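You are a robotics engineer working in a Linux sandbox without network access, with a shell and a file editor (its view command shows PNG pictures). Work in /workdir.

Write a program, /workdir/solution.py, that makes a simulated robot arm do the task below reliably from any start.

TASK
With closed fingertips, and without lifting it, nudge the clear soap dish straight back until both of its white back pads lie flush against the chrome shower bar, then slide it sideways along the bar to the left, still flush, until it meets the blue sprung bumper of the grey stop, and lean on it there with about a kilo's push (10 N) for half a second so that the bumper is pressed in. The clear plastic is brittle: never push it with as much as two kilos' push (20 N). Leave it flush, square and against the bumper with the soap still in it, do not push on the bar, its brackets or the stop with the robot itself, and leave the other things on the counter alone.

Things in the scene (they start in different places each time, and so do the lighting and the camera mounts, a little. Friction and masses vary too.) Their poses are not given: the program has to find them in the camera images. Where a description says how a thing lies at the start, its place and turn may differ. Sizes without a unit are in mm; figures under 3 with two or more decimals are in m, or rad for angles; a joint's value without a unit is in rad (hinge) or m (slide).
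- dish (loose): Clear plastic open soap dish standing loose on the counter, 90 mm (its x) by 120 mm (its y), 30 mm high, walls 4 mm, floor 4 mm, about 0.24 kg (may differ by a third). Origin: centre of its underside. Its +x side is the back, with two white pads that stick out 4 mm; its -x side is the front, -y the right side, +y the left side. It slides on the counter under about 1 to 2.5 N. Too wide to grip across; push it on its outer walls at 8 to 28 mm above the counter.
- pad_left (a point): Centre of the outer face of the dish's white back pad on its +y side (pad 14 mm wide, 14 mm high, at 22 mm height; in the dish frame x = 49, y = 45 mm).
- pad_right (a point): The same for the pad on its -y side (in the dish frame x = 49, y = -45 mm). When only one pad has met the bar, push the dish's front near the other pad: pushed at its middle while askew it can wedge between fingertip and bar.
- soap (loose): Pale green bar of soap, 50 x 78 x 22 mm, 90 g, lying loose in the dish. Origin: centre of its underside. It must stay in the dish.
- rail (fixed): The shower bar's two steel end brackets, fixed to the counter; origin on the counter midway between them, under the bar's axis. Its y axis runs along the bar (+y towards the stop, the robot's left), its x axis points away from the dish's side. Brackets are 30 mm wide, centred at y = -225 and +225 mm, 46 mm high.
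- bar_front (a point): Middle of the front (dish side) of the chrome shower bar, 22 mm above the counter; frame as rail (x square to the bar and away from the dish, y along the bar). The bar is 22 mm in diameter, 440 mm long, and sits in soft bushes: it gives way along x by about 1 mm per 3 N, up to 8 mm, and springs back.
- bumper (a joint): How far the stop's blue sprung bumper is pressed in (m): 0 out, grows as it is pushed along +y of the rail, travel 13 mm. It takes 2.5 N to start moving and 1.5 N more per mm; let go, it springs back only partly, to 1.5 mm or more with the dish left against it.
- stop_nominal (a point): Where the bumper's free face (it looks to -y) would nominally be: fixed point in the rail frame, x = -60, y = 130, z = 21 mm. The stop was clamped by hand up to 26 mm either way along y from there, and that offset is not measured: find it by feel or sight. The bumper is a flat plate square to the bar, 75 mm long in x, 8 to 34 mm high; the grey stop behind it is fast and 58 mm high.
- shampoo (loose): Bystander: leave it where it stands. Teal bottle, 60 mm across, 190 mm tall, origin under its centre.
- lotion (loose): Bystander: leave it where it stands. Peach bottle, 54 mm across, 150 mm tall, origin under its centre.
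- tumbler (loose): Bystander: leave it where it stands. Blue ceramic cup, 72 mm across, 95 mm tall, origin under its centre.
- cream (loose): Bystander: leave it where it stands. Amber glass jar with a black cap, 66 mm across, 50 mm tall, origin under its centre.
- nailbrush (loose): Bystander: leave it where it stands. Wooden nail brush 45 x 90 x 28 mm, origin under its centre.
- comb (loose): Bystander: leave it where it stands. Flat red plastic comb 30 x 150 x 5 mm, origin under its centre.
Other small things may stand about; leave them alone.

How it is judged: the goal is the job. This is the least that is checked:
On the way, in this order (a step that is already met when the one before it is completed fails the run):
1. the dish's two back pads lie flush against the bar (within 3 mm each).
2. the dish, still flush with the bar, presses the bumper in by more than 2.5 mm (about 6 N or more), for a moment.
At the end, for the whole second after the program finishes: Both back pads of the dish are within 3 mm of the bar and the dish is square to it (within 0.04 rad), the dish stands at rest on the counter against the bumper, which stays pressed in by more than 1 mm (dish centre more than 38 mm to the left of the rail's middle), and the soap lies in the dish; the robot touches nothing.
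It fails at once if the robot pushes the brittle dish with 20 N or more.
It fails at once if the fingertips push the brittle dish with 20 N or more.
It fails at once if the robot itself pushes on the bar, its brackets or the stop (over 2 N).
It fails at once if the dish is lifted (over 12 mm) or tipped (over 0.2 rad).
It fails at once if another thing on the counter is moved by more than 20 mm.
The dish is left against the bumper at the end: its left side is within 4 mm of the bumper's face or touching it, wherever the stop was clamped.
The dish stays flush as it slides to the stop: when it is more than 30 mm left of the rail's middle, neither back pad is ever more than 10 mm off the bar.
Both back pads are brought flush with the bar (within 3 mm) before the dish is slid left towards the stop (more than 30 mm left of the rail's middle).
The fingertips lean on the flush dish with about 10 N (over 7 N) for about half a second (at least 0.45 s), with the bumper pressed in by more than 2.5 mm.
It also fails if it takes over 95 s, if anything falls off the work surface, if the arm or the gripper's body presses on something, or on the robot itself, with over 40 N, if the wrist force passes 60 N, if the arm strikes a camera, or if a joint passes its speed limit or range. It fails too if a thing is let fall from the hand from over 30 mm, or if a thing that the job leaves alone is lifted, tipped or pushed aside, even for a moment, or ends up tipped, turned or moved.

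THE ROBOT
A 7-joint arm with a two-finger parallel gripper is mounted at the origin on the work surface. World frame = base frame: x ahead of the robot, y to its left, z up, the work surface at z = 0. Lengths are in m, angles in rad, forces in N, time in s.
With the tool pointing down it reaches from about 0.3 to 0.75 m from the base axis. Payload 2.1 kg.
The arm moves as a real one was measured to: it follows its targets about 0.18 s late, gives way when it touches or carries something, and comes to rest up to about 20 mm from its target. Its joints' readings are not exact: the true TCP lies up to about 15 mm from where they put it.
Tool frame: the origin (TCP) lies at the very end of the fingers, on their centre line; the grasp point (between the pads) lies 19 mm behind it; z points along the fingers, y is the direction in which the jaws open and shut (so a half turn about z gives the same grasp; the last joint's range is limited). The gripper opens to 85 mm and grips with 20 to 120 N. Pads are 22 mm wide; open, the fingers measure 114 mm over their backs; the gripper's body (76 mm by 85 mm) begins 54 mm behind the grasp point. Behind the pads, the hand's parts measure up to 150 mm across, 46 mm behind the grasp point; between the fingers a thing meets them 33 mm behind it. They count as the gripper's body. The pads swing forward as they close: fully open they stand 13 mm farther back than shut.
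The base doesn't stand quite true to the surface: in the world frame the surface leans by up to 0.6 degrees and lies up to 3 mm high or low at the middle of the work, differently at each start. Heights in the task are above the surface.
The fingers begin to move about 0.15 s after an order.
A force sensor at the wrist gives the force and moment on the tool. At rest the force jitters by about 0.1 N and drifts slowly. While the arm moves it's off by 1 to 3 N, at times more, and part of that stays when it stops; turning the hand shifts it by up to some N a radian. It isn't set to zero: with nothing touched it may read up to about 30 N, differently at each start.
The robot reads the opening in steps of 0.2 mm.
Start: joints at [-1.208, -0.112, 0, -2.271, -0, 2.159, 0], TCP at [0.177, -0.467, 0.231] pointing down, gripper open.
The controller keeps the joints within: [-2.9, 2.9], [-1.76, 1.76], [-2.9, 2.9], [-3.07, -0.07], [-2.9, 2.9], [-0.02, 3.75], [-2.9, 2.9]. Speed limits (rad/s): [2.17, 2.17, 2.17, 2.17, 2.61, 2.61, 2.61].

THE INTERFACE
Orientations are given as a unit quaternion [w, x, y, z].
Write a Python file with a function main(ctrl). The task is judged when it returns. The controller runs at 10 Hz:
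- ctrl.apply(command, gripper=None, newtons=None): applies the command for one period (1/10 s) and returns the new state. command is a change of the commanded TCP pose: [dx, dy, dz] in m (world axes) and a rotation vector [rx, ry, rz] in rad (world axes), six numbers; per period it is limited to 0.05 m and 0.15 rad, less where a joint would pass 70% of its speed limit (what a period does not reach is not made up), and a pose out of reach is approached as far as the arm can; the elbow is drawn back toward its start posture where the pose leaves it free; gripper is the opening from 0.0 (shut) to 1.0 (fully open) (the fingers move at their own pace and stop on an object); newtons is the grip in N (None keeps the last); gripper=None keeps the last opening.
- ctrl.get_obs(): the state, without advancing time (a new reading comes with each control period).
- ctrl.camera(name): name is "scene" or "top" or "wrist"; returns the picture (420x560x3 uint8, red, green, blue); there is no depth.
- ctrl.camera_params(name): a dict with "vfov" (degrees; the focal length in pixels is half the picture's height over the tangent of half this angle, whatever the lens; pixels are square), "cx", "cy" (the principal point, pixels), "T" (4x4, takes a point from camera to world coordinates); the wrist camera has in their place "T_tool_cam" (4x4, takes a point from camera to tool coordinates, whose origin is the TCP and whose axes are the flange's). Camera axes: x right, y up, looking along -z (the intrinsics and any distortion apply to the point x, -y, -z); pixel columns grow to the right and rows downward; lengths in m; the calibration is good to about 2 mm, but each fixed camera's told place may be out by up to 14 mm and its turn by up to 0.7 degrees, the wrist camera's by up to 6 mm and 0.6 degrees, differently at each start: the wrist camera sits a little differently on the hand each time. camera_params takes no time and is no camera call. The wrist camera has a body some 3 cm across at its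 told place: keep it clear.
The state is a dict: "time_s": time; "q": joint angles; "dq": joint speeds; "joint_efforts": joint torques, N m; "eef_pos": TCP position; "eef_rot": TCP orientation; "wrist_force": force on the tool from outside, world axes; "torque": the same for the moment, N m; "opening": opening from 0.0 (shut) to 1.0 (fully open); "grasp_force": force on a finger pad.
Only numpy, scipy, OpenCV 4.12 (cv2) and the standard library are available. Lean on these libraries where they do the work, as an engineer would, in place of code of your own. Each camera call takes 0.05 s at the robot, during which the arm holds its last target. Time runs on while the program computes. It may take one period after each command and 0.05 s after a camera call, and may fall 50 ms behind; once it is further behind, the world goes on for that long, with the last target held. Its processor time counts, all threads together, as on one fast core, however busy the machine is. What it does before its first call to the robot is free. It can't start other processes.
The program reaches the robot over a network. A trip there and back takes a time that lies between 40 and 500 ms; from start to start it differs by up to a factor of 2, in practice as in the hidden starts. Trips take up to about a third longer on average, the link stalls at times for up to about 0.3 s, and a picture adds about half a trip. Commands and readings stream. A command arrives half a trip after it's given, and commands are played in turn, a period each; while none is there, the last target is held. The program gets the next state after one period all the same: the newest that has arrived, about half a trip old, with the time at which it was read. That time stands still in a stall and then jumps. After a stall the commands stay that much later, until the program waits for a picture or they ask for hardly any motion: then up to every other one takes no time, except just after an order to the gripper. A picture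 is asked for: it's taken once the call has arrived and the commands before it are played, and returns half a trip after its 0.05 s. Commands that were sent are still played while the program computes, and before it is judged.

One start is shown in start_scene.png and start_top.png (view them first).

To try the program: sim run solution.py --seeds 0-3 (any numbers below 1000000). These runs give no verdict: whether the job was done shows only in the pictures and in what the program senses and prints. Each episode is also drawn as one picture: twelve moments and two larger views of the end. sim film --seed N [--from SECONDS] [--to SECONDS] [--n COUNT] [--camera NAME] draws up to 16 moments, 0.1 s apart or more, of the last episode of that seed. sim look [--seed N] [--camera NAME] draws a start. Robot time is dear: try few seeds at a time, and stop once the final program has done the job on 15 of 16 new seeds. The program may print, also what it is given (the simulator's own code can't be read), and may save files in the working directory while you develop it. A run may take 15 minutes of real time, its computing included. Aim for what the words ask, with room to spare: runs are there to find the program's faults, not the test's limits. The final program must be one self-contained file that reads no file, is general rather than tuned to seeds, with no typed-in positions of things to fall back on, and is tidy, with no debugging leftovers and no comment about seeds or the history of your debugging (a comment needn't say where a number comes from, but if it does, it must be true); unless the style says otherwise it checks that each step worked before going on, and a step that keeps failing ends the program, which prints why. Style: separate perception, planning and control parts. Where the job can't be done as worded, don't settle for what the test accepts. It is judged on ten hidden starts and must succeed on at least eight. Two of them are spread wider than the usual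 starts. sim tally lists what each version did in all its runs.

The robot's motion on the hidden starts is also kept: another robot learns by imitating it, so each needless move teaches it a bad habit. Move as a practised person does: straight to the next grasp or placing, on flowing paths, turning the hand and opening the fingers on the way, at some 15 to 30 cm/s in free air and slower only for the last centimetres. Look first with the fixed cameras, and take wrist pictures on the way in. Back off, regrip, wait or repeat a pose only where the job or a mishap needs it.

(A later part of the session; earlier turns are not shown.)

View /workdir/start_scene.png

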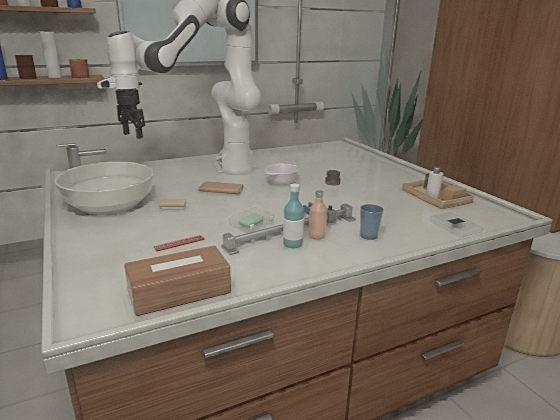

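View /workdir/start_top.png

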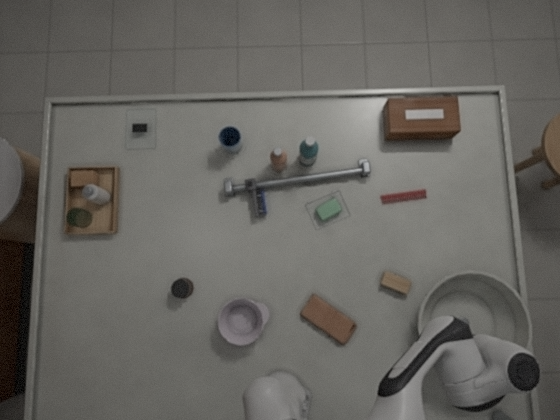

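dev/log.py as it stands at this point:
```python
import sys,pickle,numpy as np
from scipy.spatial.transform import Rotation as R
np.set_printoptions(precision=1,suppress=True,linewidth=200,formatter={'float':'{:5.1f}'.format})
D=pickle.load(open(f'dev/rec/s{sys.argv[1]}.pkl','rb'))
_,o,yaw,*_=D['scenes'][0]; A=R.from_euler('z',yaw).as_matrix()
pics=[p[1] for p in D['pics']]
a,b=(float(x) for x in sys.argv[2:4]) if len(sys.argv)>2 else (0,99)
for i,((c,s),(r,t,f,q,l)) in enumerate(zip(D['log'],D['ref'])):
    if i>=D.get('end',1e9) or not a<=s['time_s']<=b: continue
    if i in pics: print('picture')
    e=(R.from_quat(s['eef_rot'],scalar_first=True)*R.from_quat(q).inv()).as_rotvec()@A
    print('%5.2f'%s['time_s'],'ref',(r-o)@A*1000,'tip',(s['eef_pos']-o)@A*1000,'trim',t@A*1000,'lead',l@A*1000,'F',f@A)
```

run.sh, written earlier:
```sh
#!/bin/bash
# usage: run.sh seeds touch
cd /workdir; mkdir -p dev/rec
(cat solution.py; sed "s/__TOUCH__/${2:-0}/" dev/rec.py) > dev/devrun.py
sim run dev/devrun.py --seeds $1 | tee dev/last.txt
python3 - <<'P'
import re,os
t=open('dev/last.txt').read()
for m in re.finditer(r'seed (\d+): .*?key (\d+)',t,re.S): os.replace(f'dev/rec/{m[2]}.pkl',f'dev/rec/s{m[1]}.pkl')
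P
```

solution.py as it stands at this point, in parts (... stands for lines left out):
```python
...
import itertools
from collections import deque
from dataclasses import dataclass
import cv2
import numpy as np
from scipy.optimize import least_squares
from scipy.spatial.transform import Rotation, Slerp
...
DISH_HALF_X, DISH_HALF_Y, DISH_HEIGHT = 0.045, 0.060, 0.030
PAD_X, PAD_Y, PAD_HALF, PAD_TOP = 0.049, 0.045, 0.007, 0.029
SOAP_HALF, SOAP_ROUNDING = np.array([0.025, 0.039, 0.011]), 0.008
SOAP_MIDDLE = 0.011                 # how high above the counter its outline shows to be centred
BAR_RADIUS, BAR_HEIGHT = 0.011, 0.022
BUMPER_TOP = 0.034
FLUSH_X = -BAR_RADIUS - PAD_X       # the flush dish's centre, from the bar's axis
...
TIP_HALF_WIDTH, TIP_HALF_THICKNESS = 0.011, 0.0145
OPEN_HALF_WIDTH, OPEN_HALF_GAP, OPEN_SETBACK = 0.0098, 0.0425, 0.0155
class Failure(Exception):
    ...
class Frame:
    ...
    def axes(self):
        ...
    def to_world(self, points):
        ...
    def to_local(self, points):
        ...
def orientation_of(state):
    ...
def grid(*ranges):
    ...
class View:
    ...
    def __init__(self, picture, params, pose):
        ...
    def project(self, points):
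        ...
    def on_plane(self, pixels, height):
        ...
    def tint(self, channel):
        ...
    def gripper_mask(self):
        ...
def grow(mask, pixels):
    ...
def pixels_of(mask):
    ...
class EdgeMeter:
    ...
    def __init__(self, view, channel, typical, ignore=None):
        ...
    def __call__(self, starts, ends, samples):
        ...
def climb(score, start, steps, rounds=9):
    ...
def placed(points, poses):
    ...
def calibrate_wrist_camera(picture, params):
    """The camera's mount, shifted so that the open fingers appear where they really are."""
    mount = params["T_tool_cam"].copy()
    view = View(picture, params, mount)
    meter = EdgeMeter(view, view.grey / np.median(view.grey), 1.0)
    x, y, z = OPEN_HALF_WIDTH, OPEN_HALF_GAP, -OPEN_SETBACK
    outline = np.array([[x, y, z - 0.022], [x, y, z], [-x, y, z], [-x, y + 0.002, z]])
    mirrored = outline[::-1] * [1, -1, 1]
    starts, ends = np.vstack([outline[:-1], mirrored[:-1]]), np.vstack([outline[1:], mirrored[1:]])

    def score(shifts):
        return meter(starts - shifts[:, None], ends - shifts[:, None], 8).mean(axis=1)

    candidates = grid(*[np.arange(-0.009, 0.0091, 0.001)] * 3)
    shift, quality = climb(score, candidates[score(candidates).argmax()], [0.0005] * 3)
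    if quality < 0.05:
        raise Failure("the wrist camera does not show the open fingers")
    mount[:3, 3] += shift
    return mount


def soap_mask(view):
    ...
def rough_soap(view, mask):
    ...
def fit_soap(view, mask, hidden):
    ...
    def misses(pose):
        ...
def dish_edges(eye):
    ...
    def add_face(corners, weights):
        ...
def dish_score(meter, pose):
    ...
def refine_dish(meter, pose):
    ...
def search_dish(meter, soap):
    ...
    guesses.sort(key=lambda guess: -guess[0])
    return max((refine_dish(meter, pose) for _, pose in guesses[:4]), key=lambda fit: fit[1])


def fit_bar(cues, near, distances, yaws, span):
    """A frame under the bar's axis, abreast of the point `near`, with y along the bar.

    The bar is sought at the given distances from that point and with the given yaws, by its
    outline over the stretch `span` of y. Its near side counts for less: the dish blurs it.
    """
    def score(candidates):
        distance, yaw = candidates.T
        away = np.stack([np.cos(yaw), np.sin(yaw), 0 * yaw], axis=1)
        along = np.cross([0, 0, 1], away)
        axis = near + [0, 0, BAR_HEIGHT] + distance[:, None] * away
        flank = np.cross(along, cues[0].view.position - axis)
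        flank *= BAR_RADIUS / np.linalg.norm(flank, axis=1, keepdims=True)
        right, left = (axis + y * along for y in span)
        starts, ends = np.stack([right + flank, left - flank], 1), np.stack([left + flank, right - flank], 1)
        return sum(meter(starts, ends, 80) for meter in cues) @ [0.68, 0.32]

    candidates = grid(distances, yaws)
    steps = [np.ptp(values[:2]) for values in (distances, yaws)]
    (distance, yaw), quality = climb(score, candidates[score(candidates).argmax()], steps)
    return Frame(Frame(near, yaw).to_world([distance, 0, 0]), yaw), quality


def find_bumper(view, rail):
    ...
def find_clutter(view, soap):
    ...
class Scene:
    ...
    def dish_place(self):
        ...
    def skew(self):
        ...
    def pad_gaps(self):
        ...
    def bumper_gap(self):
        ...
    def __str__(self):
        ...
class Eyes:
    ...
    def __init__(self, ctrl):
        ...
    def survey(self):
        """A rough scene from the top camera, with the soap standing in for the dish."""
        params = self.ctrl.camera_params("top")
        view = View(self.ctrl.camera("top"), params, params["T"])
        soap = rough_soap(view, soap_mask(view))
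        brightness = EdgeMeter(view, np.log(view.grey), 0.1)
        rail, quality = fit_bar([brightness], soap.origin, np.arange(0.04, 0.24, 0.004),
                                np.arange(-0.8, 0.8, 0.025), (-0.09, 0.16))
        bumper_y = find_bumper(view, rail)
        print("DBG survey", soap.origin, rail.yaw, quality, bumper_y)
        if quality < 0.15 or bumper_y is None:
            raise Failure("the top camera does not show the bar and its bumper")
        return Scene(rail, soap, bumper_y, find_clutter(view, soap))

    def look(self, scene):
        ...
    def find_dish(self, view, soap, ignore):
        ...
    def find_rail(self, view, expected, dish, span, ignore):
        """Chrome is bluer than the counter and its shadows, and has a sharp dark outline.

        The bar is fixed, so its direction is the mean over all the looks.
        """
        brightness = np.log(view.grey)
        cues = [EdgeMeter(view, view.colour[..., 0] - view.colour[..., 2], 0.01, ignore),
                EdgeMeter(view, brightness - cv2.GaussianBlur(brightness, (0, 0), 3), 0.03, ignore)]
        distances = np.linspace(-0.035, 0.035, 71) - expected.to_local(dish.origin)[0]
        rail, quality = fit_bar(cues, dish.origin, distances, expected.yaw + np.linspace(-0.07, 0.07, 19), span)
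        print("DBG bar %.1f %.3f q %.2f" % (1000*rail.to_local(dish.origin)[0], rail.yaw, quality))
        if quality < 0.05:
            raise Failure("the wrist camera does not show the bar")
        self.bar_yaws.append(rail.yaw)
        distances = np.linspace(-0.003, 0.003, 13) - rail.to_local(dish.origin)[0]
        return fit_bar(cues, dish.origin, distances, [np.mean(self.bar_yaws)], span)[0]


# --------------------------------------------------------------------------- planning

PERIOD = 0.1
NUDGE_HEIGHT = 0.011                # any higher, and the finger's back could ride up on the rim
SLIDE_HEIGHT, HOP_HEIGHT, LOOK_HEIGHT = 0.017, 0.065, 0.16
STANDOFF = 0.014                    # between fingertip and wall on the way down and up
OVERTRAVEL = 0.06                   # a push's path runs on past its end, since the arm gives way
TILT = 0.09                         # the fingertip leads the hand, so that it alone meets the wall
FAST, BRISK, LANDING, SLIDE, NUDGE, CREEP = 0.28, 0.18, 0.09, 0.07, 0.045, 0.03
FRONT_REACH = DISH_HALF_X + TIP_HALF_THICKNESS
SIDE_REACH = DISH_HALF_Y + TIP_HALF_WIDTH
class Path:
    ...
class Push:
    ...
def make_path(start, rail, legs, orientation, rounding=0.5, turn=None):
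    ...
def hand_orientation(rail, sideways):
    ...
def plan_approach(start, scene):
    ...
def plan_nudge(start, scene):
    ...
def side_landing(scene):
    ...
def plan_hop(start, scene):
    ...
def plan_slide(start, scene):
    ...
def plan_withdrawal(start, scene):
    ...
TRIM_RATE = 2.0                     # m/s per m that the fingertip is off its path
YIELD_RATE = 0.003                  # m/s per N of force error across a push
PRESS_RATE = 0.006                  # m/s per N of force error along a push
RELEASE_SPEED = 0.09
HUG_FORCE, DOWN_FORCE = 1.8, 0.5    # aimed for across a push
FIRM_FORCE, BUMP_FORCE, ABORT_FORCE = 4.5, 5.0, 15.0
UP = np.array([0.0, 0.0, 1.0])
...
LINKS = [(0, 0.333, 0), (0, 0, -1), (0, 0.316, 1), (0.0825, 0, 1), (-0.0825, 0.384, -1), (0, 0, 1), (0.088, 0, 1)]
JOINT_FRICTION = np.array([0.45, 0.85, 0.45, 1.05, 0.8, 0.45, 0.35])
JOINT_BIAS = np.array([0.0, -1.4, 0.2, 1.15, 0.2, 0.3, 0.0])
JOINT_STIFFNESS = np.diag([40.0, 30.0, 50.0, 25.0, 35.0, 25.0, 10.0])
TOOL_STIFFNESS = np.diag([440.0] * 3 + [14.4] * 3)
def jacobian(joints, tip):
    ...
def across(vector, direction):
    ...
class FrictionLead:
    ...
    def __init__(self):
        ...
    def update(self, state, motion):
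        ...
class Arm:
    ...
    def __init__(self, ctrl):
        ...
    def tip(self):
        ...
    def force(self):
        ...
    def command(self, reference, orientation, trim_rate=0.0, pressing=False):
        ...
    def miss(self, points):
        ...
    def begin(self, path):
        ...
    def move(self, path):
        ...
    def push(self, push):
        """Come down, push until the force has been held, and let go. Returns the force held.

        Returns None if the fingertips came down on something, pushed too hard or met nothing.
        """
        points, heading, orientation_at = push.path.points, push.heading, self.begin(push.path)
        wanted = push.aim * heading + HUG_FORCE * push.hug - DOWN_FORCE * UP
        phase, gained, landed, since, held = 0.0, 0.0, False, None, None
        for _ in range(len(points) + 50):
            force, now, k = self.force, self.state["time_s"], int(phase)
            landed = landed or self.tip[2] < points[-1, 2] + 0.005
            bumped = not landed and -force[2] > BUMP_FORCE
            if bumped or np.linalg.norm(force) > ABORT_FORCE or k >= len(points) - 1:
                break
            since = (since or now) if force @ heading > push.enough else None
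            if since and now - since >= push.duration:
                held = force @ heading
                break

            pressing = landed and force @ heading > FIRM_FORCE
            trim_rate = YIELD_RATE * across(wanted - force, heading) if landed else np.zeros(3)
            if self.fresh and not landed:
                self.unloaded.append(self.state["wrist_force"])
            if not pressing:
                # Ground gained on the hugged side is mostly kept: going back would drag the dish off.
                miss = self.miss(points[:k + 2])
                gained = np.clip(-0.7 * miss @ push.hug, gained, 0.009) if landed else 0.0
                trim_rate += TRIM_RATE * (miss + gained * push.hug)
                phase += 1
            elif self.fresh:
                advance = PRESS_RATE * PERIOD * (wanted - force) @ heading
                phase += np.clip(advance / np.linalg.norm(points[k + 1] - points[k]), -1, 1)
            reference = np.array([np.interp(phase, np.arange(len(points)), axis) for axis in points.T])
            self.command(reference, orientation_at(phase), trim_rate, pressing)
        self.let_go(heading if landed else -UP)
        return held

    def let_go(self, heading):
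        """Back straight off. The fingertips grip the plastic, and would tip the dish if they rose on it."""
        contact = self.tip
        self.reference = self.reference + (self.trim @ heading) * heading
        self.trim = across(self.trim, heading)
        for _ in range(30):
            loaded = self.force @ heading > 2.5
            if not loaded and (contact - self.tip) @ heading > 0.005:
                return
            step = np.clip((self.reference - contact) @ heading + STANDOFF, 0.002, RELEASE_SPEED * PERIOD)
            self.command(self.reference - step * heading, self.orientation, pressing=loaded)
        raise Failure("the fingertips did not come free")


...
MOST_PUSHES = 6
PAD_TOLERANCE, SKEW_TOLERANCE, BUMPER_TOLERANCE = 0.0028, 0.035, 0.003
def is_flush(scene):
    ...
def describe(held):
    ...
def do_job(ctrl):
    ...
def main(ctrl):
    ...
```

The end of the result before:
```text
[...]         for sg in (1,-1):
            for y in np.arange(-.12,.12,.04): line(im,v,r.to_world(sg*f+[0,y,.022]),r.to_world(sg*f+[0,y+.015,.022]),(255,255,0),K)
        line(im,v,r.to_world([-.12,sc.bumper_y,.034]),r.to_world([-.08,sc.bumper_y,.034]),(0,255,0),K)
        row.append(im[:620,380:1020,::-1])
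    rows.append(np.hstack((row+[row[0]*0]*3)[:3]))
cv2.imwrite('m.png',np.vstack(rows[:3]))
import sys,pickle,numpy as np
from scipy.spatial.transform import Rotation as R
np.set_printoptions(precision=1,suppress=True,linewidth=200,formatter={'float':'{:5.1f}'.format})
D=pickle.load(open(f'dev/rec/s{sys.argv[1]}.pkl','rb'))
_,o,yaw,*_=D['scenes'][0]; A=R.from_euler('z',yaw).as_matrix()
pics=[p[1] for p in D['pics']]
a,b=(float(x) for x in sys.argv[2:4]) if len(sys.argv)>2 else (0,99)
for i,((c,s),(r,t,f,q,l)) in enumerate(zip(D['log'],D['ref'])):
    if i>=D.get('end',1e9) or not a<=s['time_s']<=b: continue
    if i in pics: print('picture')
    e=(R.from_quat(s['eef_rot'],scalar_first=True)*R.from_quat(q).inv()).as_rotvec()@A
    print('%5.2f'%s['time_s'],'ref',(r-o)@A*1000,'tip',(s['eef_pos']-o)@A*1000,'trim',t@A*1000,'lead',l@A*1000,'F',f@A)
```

```bash
cd /workdir && cp solution.py dev/sol_v_before.py && python3 - <<'P'
s=open('solution.py').read()
def rep(a,b):
    global s
    assert s.count(a)==1,(a,s.count(a))
    s=s.replace(a,b)
rep('''    The bar is sought at the given distances from that point and with the given yaws, by its
    outline over the stretch `span` of y. Its near side counts for less: the dish blurs it.
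    """
''','''    The bar is sought at the given distances from that point and with the given yaws, by its
    outline over the stretch `span` of y. A cue is a meter and its weights for the far and near side.
    """
    eye = cues[0][0].view.position

''')
rep("np.cross(along, cues[0].view.position - axis)","np.cross(along, eye - axis)")
rep("return sum(meter(starts, ends, 80) for meter in cues) @ [0.68, 0.32]","return sum(meter(starts, ends, 80) @ weights for meter, weights in cues)")
rep('''        brightness = EdgeMeter(view, np.log(view.grey), 0.1)
        rail, quality = fit_bar([brightness], soap.origin, np.arange(0.04, 0.24, 0.004),
                                np.arange(-0.8, 0.8, 0.025), (-0.09, 0.16))
''','''        cues = [(EdgeMeter(view, np.log(view.grey), 0.1), [0.68, 0.32])]
        rail, quality = fit_bar(cues, soap.origin, np.arange(0.04, 0.24, 0.004),
                                np.arange(-0.8, 0.8, 0.025), (-0.09, 0.16))
''')
rep('''        """Chrome is bluer than the counter and its shadows, and has a sharp dark outline.

        The bar is fixed, so its direction is the mean over all the looks.
        """
        brightness = np.log(view.grey)
        cues = [EdgeMeter(view, view.colour[..., 0] - view.colour[..., 2], 0.01, ignore),
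                EdgeMeter(view, brightness - cv2.GaussianBlur(brightness, (0, 0), 3), 0.03, ignore)]
''','''        """Chrome is bluer than the counter, and has a dark outline that the dish blurs on its side.

        The bar is fixed, so its direction is the mean over all the looks.
        """
        rgb = cv2.GaussianBlur(view.colour * view.grey[..., None], (0, 0), 3)
        redness = (rgb[..., 0] - rgb[..., 2]) / rgb.mean(axis=2)
        brightness = np.log(view.grey)
        brightness -= cv2.GaussianBlur(brightness, (0, 0), 6)
        cues = [(EdgeMeter(view, redness, 0.005, ignore), [1.0, 1.0]),
                (EdgeMeter(view, brightness, 0.05, ignore), [1.0, 0.2])]
''')
rep("        if quality < 0.05:\n            raise Failure(\"the wrist camera does not show the bar\")","        if quality < 0.08:\n            raise Failure(\"the wrist camera does not show the bar\")")
rep("NUDGE_HEIGHT = 0.011 ","NUDGE_HEIGHT = 0.009 ")
rep("SLIDE_HEIGHT, HOP_HEIGHT, LOOK_HEIGHT = 0.017,","SLIDE_HEIGHT, HOP_HEIGHT, LOOK_HEIGHT = 0.016,")
open('solution.py','w').write(s)
P
python3 dev/replay.py 16 8 11 22 0 1 5 9 17 21 27 2>&1 | grep -v "DBG survey"; python3 dev/log.py 22 5 11
```

```text
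seed 16 touch None
DBG dish [-7.7  5.4] 0.091 q 4.59 z 12.0 [-118.   53.  284.]
DBG bar -117.2 -0.033 q 1.40
    pads 46.4 and 72.2 mm from the bar, skew -0.291 rad, 123.4 mm to the bumper z 12.0 t 0.29
DBG dish [-5.5  4.5] 0.094 q 2.81 z 11.2 [-36. -28. 209.]
DBG bar -58.3 -0.035 q 0.47
    pads -2.6 and -0.9 mm from the bar, skew -0.019 rad, 113.9 mm to the bumper z 11.2 t 0.18
DBG dish [-5.8  3.6] 0.112 q 3.34 z 11.1 [-46.  10. 266.]
DBG bar -59.1 -0.044 q 0.96
    pads -1.1 and -1.1 mm from the bar, skew -0.000 rad, -0.2 mm to the bumper z 11.1 t 0.18
seed 8 touch None
DBG dish [-1.8  4.7] 0.096 q 3.61 z 6.7 [-110.   66.  295.]
DBG bar -108.8 0.134 q 1.35
    pads 39.4 and 61.1 mm from the bar, skew -0.243 rad, 177.2 mm to the bumper z 6.7 t 0.30
DBG dish [0.1 4.1] 0.085 q 2.89 z 7.0 [-33. -27. 209.]
DBG bar -59.8 0.135 q 0.30
    pads -0.9 and 0.6 mm from the bar, skew -0.016 rad, 168.3 mm to the bumper z 7.0 t 0.15
DBG dish [0.1 4.2] 0.087 q 3.23 z 7.2 [-33. -18. 203.]
DBG bar -60.1 0.127 q 0.29
    pads -0.6 and 0.4 mm from the bar, skew -0.012 rad, 167.9 mm to the bumper z 7.2 t 0.15
DBG dish [0.2 4.2] 0.094 q 4.04 z 7.2 [-37.   5. 266.]
DBG bar -60.2 0.122 q 1.02
    pads -0.5 and 0.1 mm from the bar, skew -0.007 rad, -1.8 mm to the bumper z 7.2 t 0.13
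seed 11 touch None
DBG dish [-3.3  4.5] -0.049 q 3.93 z 5.2 [-99. 130. 297.]
DBG bar -95.0 -0.161 q 1.04
    pads 48.1 and 25.1 mm from the bar, skew 0.259 rad, 171.5 mm to the bumper z 5.2 t 0.32
DBG dish [-1.7  1.8] -0.048 q 4.04 z 4.0 [-36.  -3. 216.]
DBG bar -59.9 -0.175 q 0.32
    pads -0.3 and 0.4 mm from the bar, skew -0.007 rad, 181.4 mm to the bumper z 4.0 t 0.16
DBG dish [-1.8  2.4] -0.051 q 3.52 z 3.3 [-41.  10. 273.]
DBG bar -61.0 -0.172 q 0.63
    pads 0.6 and 1.4 mm from the bar, skew -0.010 rad, -1.7 mm to the bumper z 3.3 t 0.17
seed 22 touch None
DBG dish [-3.  -0.9] -0.001 q 3.66 z 6.5 [-119.   68.  296.]
DBG bar -92.8 0.089 q 1.86
    pads 22.5 and 46.8 mm from the bar, skew -0.273 rad, 115.4 mm to the bumper z 6.5 t 0.29
DBG dish [-1.7 -2.1] 0.006 q 2.21 z 6.2 [-44. -24. 215.]
DBG bar -59.7 0.085 q 0.84
    pads -0.6 and -0.1 mm from the bar, skew -0.006 rad, 106.8 mm to the bumper z 6.2 t 0.16
DBG dish [-1.2 -3. ] 0.012 q 3.07 z 6.8 [-44.  11. 272.]
DBG bar -59.1 0.084 q 1.15
    pads -0.8 and -1.1 mm from the bar, skew 0.003 rad, 0.6 mm to the bumper z 6.8 t 0.16
seed 0 touch 0.01037794265841805
DBG dish [-8.5 -2.6] -0.110 q 4.45 z 8.4 [-78.  95. 280.]
DBG bar -94.7 -0.172 q 1.39
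    pads 35.6 and 33.8 mm from the bar, skew 0.020 rad, 156.2 mm to the bumper z 8.4 t 0.28
DBG dish [-7.8 -4.7] -0.113 q 3.59 z 9.3 [-33. -11. 199.]
DBG bar -59.5 -0.173 q 0.46
    pads -0.7 and -0.2 mm from the bar, skew -0.005 rad, 158.0 mm to the bumper z 9.3 t 0.16
DBG dish [-7.2 -5.4] -0.099 q 2.86 z 10.4 [-47.   7. 258.]
DBG bar -60.6 -0.182 q 1.08
    pads -0.2 and 0.6 mm from the bar, skew -0.009 rad, 1.2 mm to the bumper z 10.4 t 0.16
seed 1 touch 0.008085012444807946
DBG dish [ 6.4 -1.8] 0.055 q 3.85 z 8.4 [-91. 117. 284.]
DBG bar -107.1 0.208 q 1.73
    pads 48.1 and 46.1 mm from the bar, skew 0.022 rad, 107.7 mm to the bumper z 8.4 t 0.30
DBG dish [ 8.1 -4. ] 0.051 q 3.79 z 7.8 [-27. -13. 207.]
DBG bar -59.2 0.206 q 0.64
    pads -1.2 and -0.4 mm from the bar, skew -0.010 rad, 114.9 mm to the bumper z 7.8 t 0.16
DBG dish [ 7.8 -4.8] 0.054 q 2.94 z 7.7 [-46.   7. 272.]
DBG bar -60.1 0.198 q 0.95
    pads -0.3 and 0.0 mm from the bar, skew -0.004 rad, 1.0 mm to the bumper z 7.7 t 0.13
seed 5 touch 0.0077652446837485
DBG dish [-9.9 -2. ] 0.010 q 3.47 z 6.8 [-99.  57. 289.]
DBG bar -108.9 -0.081 q 1.26
    pads 38.5 and 62.7 mm from the bar, skew -0.272 rad, 132.3 mm to the bumper z 6.8 t 0.27
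DBG dish [-8.3 -3.3] 0.012 q 3.29 z 6.9 [-33. -34. 211.]
DBG bar -59.8 -0.084 q 0.50
    pads -0.1 and -0.3 mm from the bar, skew 0.003 rad, 126.6 mm to the bumper z 6.9 t 0.13
DBG dish [-8.4 -3.8] 0.020 q 3.25 z 9.4 [-47.   1. 279.]
DBG bar -59.6 -0.077 q 1.09
    pads -0.0 and -0.5 mm from the bar, skew 0.005 rad, 0.2 mm to the bumper z 9.4 t 0.16
seed 9 touch None
DBG dish [-0.8  1. ] 0.141 q 3.56 z 7.6 [-111.   71.  293.]
DBG bar -94.0 0.133 q 1.45
    pads 23.1 and 48.9 mm from the bar, skew -0.291 rad, 129.3 mm to the bumper z 7.6 t 0.35
DBG dish [0.9 0.2] 0.142 q 3.03 z 8.0 [-35. -29. 205.]
DBG bar -59.3 0.123 q 0.54
    pads -1.3 and -0.9 mm from the bar, skew -0.004 rad, 120.6 mm to the bumper z 8.0 t 0.16
DBG dish [0.9 1.6] 0.144 q 4.77 z 8.3 [-37.   3. 262.]
DBG bar -59.0 0.123 q 0.93
    pads -1.3 and -0.9 mm from the bar, skew -0.004 rad, -1.6 mm to the bumper z 8.3 t 0.14
seed 17 touch None
DBG dish [5.2 6.9] 0.122 q 3.41 z 6.2 [-112.  120.  291.]
DBG bar -109.4 -0.038 q 1.04
    pads 56.1 and 43.6 mm from the bar, skew 0.139 rad, 141.1 mm to the bumper z 6.2 t 0.33
DBG dish [7.  8.6] 0.119 q 1.94 z 6.8 [-29. -21. 203.]
DBG bar -59.3 -0.045 q 0.49
    pads -1.1 and -0.3 mm from the bar, skew -0.009 rad, 143.4 mm to the bumper z 6.8 t 0.15
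DBG dish [7.3 6.6] 0.118 q 4.34 z 8.0 [-30.   1. 261.]
DBG bar -59.4 -0.043 q 0.88
    pads -0.9 and -0.2 mm from the bar, skew -0.007 rad, -2.2 mm to the bumper z 8.0 t 0.17
seed 21 touch 0.01055374419622809
DBG dish [-2.7  7.4] -0.151 q 3.92 z 12.0 [-41. 110. 279.]
DBG bar -92.3 -0.144 q 1.19
    pads 45.9 and 22.2 mm from the bar, skew 0.266 rad, 167.4 mm to the bumper z 12.0 t 0.31
DBG dish [-2.3  4.5] -0.147 q 4.37 z 11.2 [-28. -10. 206.]
DBG bar -59.1 -0.140 q 0.41
    pads -1.2 and -0.7 mm from the bar, skew -0.005 rad, 181.2 mm to the bumper z 11.2 t 0.18
DBG dish [-2.9  4.1] -0.134 q 3.40 z 10.3 [-50.   9. 287.]
DBG bar -59.9 -0.147 q 1.10
    pads 0.0 and -0.7 mm from the bar, skew 0.008 rad, 1.4 mm to the bumper z 10.3 t 0.16
seed 27 touch None
DBG dish [-8.5  4. ] -0.112 q 4.89 z 6.9 [-98.  80. 296.]
DBG bar -100.0 -0.051 q 0.91
    pads 34.7 and 46.1 mm from the bar, skew -0.127 rad, 219.6 mm to the bumper z 6.9 t 0.36
DBG dish [-7.1  2.3] -0.117 q 3.24 z 9.3 [-32. -23. 205.]
DBG bar -59.3 -0.050 q 0.24
    pads -1.2 and -0.2 mm from the bar, skew -0.011 rad, 215.8 mm to the bumper z 9.3 t 0.20
DBG dish [-7.2  3.9] -0.116 q 4.69 z 10.9 [-39.   1. 267.]
DBG bar -60.2 -0.055 q 0.83
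    pads -0.3 and 0.4 mm from the bar, skew -0.008 rad, -2.8 mm to the bumper z 10.9 t 0.16
 5.08 ref [-151.6 -18.2  11.0] tip [-164.4 -16.0  11.1] trim [  8.1   0.5  -1.6] lead [  5.7  -0.8   1.2] F [ -0.0   0.0  -0.0]
 5.17 ref [-147.1 -18.2  11.0] tip [-163.0 -16.6  11.3] trim [  8.1   0.1  -1.8] lead [  5.7  -0.8   1.2] F [  0.6  -0.1   0.3]
 5.28 ref [-142.6 -18.2  11.0] tip [-159.5 -17.0  12.3] trim [  8.1  -0.2  -2.1] lead [  5.7  -0.8   1.2] F [  0.1   0.3   0.3]
 5.38 ref [-138.1 -18.2  11.0] tip [-155.1 -17.1  13.0] trim [  8.1  -0.5  -2.6] lead [  5.7  -0.8   1.2] F [ -0.1   0.6   0.1]
 5.47 ref [-133.6 -18.2  11.0] tip [-151.1 -17.1  12.9] trim [  8.1  -0.9  -3.2] lead [  5.7  -0.8   1.2] F [  0.4   0.3  -0.3]
 5.57 ref [-129.1 -18.2  11.0] tip [-146.3 -17.4  12.7] trim [  8.1  -1.2  -3.6] lead [  5.8  -0.8   1.2] F [  0.8  -0.1  -1.4]
 5.67 ref [-124.7 -18.2  11.0] tip [-140.7 -18.1  12.7] trim [  8.1  -1.3  -3.7] lead [  5.8  -0.8   1.2] F [  1.1   0.2  -0.6]
 5.77 ref [-120.7 -18.2  11.0] tip [-136.3 -18.5  12.5] trim [  8.1  -1.4  -4.0] lead [  5.8  -0.8   1.1] F [  1.1   0.1  -0.9]
 5.88 ref [-117.1 -18.2  11.0] tip [-131.4 -18.9  12.1] trim [  8.1  -1.3  -4.2] lead [  5.8  -0.9   1.1] F [  0.6   0.8  -1.3]
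 5.97 ref [-113.9 -18.2  11.0] tip [-126.9 -19.1  11.5] trim [  8.1  -1.4  -4.2] lead [  5.8  -0.9   1.1] F [  1.1   0.0  -0.7]
 6.06 ref [-110.9 -18.2  11.0] tip [-123.2 -19.3  11.0] trim [  8.1  -1.2  -4.2] lead [  5.8  -0.9   1.1] F [  1.4   0.2  -0.7]
 6.06 ref [-107.9 -18.2  11.0] tip [-123.2 -19.3  11.0] trim [  8.1  -1.1  -4.2] lead [  5.8  -0.9   1.1] F [  1.4   0.2  -0.7]
 6.28 ref [-104.9 -18.2  11.0] tip [-115.8 -19.8  10.0] trim [  8.1  -1.1  -4.2] lead [  5.8  -0.9   1.1] F [  4.8   0.1  -4.9]
 6.38 ref [-103.6 -18.2  11.0] tip [-115.6 -19.8  10.1] trim [  8.1  -1.1  -2.9] lead [  5.8  -0.9   1.1] F [  5.2  -0.1  -3.1]
 6.47 ref [-102.5 -18.2  11.0] tip [-115.3 -19.8  10.2] trim [  8.1  -1.1  -2.1] lead [  5.8  -0.9   1.1] F [  6.5  -0.2  -4.5]
 6.58 ref [-102.2 -18.2  11.0] tip [-114.9 -19.8  10.2] trim [  8.1  -1.0  -0.9] lead [  5.8  -0.9   1.1] F [  7.9   0.2  -5.2]
 6.67 ref [-103.1 -18.2  11.0] tip [-114.5 -19.9  10.3] trim [ -0.0  -1.0  -0.9] lead [  5.8  -0.9   1.1] F [  8.9   0.3  -6.3]
 6.78 ref [-112.1 -18.2  11.0] tip [-114.3 -19.9  10.4] trim [ -0.0  -1.0  -0.9] lead [  5.8  -0.9   1.1] F [  9.6   0.2  -5.7]
 6.88 ref [-121.1 -18.2  11.0] tip [-114.2 -19.9  10.5] trim [ -0.0  -1.0  -0.9] lead [  5.8  -0.9   1.1] F [  9.3   0.1  -4.9]
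 6.97 ref [-128.9 -18.2  11.0] tip [-114.2 -19.9  10.5] trim [ -0.0  -1.0  -0.9] lead [  5.8  -0.9   1.1] F [  9.0  -0.1  -4.4]
 7.07 ref [-130.9 -18.2  11.0] tip [-114.3 -20.0  10.5] trim [ -0.0  -1.0  -0.9] lead [  5.8  -0.9   1.1] F [  8.4  -0.6  -4.6]
 7.17 ref [-132.9 -18.2  11.0] tip [-114.5 -20.0  10.4] trim [ -0.0  -1.0  -0.9] lead [  5.8  -0.9   1.1] F [  5.3  -1.0  -5.4]
 7.25 ref [-134.9 -18.2  11.0] tip [-115.3 -20.0   9.9] trim [ -0.0  -1.0  -0.9] lead [  5.8  -0.9   1.1] F [  3.0  -0.5  -3.5]
 7.25 ref [-136.9 -18.2  11.0] tip [-115.3 -20.0   9.9] trim [ -0.0  -1.0  -0.9] lead [  5.8  -0.9   1.1] F [  3.0  -0.5  -3.5]
 7.47 ref [-138.9 -18.2  11.0] tip [-120.5 -20.1   6.3] trim [ -0.0  -1.0  -0.9] lead [  5.8  -0.9   1.1] F [ -0.0   0.2  -0.1]
 7.58 ref [-138.9 -18.2  12.5] tip [-123.3 -20.0   4.6] trim [ -3.7   0.4   0.0] lead [ -2.1   0.4   7.6] F [  0.3  -0.4   0.1]
 7.67 ref [-138.9 -18.2  18.5] tip [-125.2 -20.1   3.7] trim [ -6.8   0.8   0.0] lead [ -2.5   0.5   8.1] F [  0.3  -0.2   0.1]
 7.77 ref [-138.3 -18.8  29.8] tip [-126.8 -20.2   3.3] trim [ -9.5   1.1   0.0] lead [ -2.5   0.5   8.2] F [ -0.1  -0.0  -0.2]
 7.88 ref [-135.9 -21.9  42.7] tip [-128.7 -20.2   3.3] trim [-11.9   1.6   0.0] lead [ -2.5   0.5   8.2] F [ -0.2  -0.1  -0.5]
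 7.97 ref [-130.1 -29.2  52.5] tip [-132.1 -19.6   4.5] trim [-14.0   2.0   0.0] lead [  3.4  -1.2   7.1] F [ -0.6   0.2   0.1]
 8.07 ref [-121.2 -40.5  57.7] tip [-136.6 -18.9   8.3] trim [-15.3   2.3   0.0] lead [  4.8  -1.6   3.0] F [  0.7  -0.6   0.3]
 8.18 ref [-110.5 -54.0  60.4] tip [-140.4 -18.8  16.4] trim [-15.8   2.4   0.0] lead [  5.4  -1.7   1.1] F [ -0.1  -0.7   0.2]
 8.28 ref [-100.2 -67.1  62.3] tip [-142.8 -19.0  27.0] trim [-15.5   2.5   0.0] lead [  5.4  -1.7   1.2] F [  0.3  -0.8  -0.2]
 8.38 ref [-92.2 -77.2  63.8] tip [-142.8 -21.2  39.8] trim [-14.6   2.6  -0.0] lead [  5.3  -1.6   1.4] F [  0.8  -0.1   0.1]
 8.47 ref [-87.7 -82.8  64.7] tip [-140.4 -26.4  50.3] trim [-13.4   2.6  -0.3] lead [  5.1  -1.9   1.7] F [  0.5  -0.3  -0.4]
 8.57 ref [-86.2 -84.8  65.0] tip [-134.3 -36.9  58.5] trim [-12.0   2.9  -0.9] lead [  5.0  -1.8   1.9] F [  0.7  -0.1  -0.4]
 8.67 ref [-86.0 -85.0  65.0] tip [-127.7 -48.3  63.8] trim [-10.5   3.6  -1.7] lead [  5.2  -1.5   1.9] F [ -0.7  -2.1  -0.4]
 8.78 ref [-86.0 -85.0  65.0] tip [-118.4 -62.4  67.8] trim [-10.5   3.6  -1.7] lead [  5.1  -1.6   2.0] F [  0.0  -0.1  -0.6]
 8.88 ref [-86.0 -85.0  65.0] tip [-110.1 -73.2  69.0] trim [-10.5   3.6  -1.7] lead [  5.1  -1.7   2.0] F [ -0.9   0.8  -1.3]
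 8.97 ref [-86.0 -85.0  65.0] tip [-103.6 -80.2  68.1] trim [-10.5   3.6  -1.7] lead [  5.1  -1.7   2.0] F [ -1.2   1.4   0.2]
 9.07 ref [-86.0 -85.0  65.0] tip [-99.5 -82.7  66.2] trim [-10.5   3.6  -1.7] lead [  5.0  -1.8   1.9] F [ -0.3   0.7  -0.1]
 9.18 ref [-86.0 -85.0  65.0] tip [-97.2 -83.5  64.0] trim [-10.5   3.6  -1.7] lead [  5.1  -1.8   1.9] F [ -0.4  -0.9   0.2]
 9.28 ref [-86.0 -85.0  65.0] tip [-96.6 -83.6  62.9] trim [-10.5   3.6  -1.7] lead [  5.1  -1.8   1.9] F [ -0.2   0.3   0.0]
picture
 9.57 ref [-86.2 -84.3  63.8] tip [-96.5 -83.7  62.9] trim [  2.0   0.1  -0.2] lead [  6.0  -1.1   1.3] F [  0.1  -0.5  -0.2]
 9.68 ref [-86.7 -82.3  59.6] tip [-95.8 -83.9  63.2] trim [  4.0   0.2  -0.5] lead [  6.9  -0.6   0.6] F [  0.8  -0.9   0.2]
 9.78 ref [-87.4 -79.6  52.0] tip [-91.2 -85.1  64.3] trim [  5.9   0.3  -0.6] lead [  5.6   0.5   0.6] F [  0.0   0.1  -0.7]
 9.88 ref [-87.9 -77.5  42.5] tip [-86.2 -85.2  62.9] trim [  6.9   0.4  -0.7] lead [  3.5   1.3   0.6] F [ -0.3   0.3  -1.5]
 9.97 ref [-88.1 -76.8  33.1] tip [-85.4 -82.1  57.0] trim [  6.9   0.6  -0.6] lead [  2.3   1.3   0.5] F [ -1.0   0.1  -0.5]
10.07 ref [-88.1 -76.5  24.8] tip [-86.0 -78.4  48.4] trim [  6.6   0.8  -0.5] lead [  1.7   1.2   0.5] F [ -0.6   0.0  -0.2]
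10.18 ref [-88.1 -75.0  18.7] tip [-86.1 -76.3  38.9] trim [  6.3   0.7  -0.5] lead [  1.4   1.3   0.5] F [ -0.8  -0.8  -0.3]
10.28 ref [-88.1 -72.1  15.5] tip [-86.6 -75.5  29.4] trim [  5.9   0.5  -0.5] lead [  1.4   1.9   0.6] F [ -0.4   0.2   0.4]
10.38 ref [-88.1 -67.9  14.6] tip [-87.2 -74.6  21.2] trim [  5.6   0.3  -0.5] lead [  0.8   2.6   2.6] F [  0.7   0.2   1.1]
10.47 ref [-88.0 -62.7  14.6] tip [-87.3 -72.9  16.1] trim [  5.5   0.1  -0.6] lead [ -0.1   3.0   5.1] F [ -0.2  -0.3   1.1]
10.57 ref [-87.7 -56.7  14.6] tip [-86.5 -69.8  14.0] trim [  6.0   0.1  -1.1] lead [ -0.4   3.0   5.7] F [  1.1   0.1   0.7]
10.68 ref [-87.4 -50.0  14.6] tip [-84.9 -65.9  14.1] trim [  6.1   0.1  -1.2] lead [ -0.6   3.0   6.2] F [  0.7  -0.2   0.6]
10.77 ref [-87.0 -43.0  14.6] tip [-83.2 -61.4  14.0] trim [  6.3   0.1  -1.5] lead [ -0.7   3.0   6.4] F [  1.9   2.3  -0.9]
10.88 ref [-86.6 -36.0  14.6] tip [-82.2 -56.4  13.4] trim [  6.0   0.2  -1.2] lead [ -0.8   3.0   6.5] F [  1.6   1.1  -0.5]
10.97 ref [-86.2 -29.1  14.6] tip [-81.5 -51.4  12.9] trim [  5.7   0.2  -1.0] lead [ -0.8   2.9   6.5] F [  1.7   1.7  -0.2]
```

```bash
cd /workdir && python3 - <<'P'
s=open('solution.py').read()
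def rep(a,b):
    global s
    assert s.count(a)==1,(a,s.count(a))
    s=s.replace(a,b)
rep("self.let_go(heading if landed else -UP)","self.let_go(heading if landed else -UP, push.hug.any())")
rep('''    def let_go(self, heading):
        """Back straight off. The fingertips grip the plastic, and would tip the dish if they rose on it."""
''','''    def let_go(self, heading, hugging):
        """Back straight off. The fingertips grip the plastic, and would tip the dish if they rose on it.

        While they hug the dish to the bar the lead is kept as it is, so that they do not drag it off.
        """
''')
rep("self.orientation, pressing=loaded)","self.orientation, pressing=loaded and hugging)")
open('solution.py','w').write(s)
P
dev/run.sh 30,31,32 0 | grep -v DBG
```

```text
seed 30: ran (17.36 s, 0.17 s of it while the program computed)
  peaks (forces smoothed over 0.04 s; joint_speed as a share of its limit): {'wrist_N': 10.6, 'joint_speed': 0.28}
  printed:
    Found: pads 32.2 and 38.5 mm from the bar, skew -0.070 rad, 182.4 mm to the bumper
    Nudge held at 7.1 N: pads -1.2 and -0.4 mm from the bar, skew -0.009 rad, 180.3 mm to the bumper
    Lean held at 10.3 N: pads -0.9 and -0.7 mm from the bar, skew -0.002 rad, -0.5 mm to the bumper
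    Done: the dish is flush with the bar and against the bumper.
    key 76843851
seed 31: ran (18.56 s, 0.08 s of it while the program computed)
  peaks (forces smoothed over 0.04 s; joint_speed as a share of its limit): {'wrist_N': 11.46, 'joint_speed': 0.29}
  printed:
    Found: pads 73.9 and 49.2 mm from the bar, skew 0.278 rad, 200.6 mm to the bumper
    Nudge held at 7.0 N: pads -6.9 and -7.0 mm from the bar, skew 0.001 rad, 210.3 mm to the bumper
    Lean held at 11.1 N: pads 0.9 and 0.7 mm from the bar, skew 0.002 rad, -2.7 mm to the bumper
    Done: the dish is flush with the bar and against the bumper.
    key 72718190
seed 32: ran (16.89 s, 0.07 s of it while the program computed)
  peaks (forces smoothed over 0.04 s; joint_speed as a share of its limit): {'wrist_N': 11.75, 'joint_speed': 0.33}
  printed:
    Found: pads 43.2 and 25.8 mm from the bar, skew 0.195 rad, 117.3 mm to the bumper
    Nudge held at 5.9 N: pads -0.6 and -0.1 mm from the bar, skew -0.006 rad, 125.3 mm to the bumper
    Lean held at 10.3 N: pads -0.7 and -0.4 mm from the bar, skew -0.003 rad, 0.8 mm to the bumper
    Done: the dish is flush with the bar and against the bumper.
    key 77229641
seed 30 drawn, picture: /workdir/pics/film_21_30.png
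seed 31 drawn, picture: /workdir/pics/film_21_31.png
seed 32 drawn, picture: /workdir/pics/film_21_32.png
3 run
```

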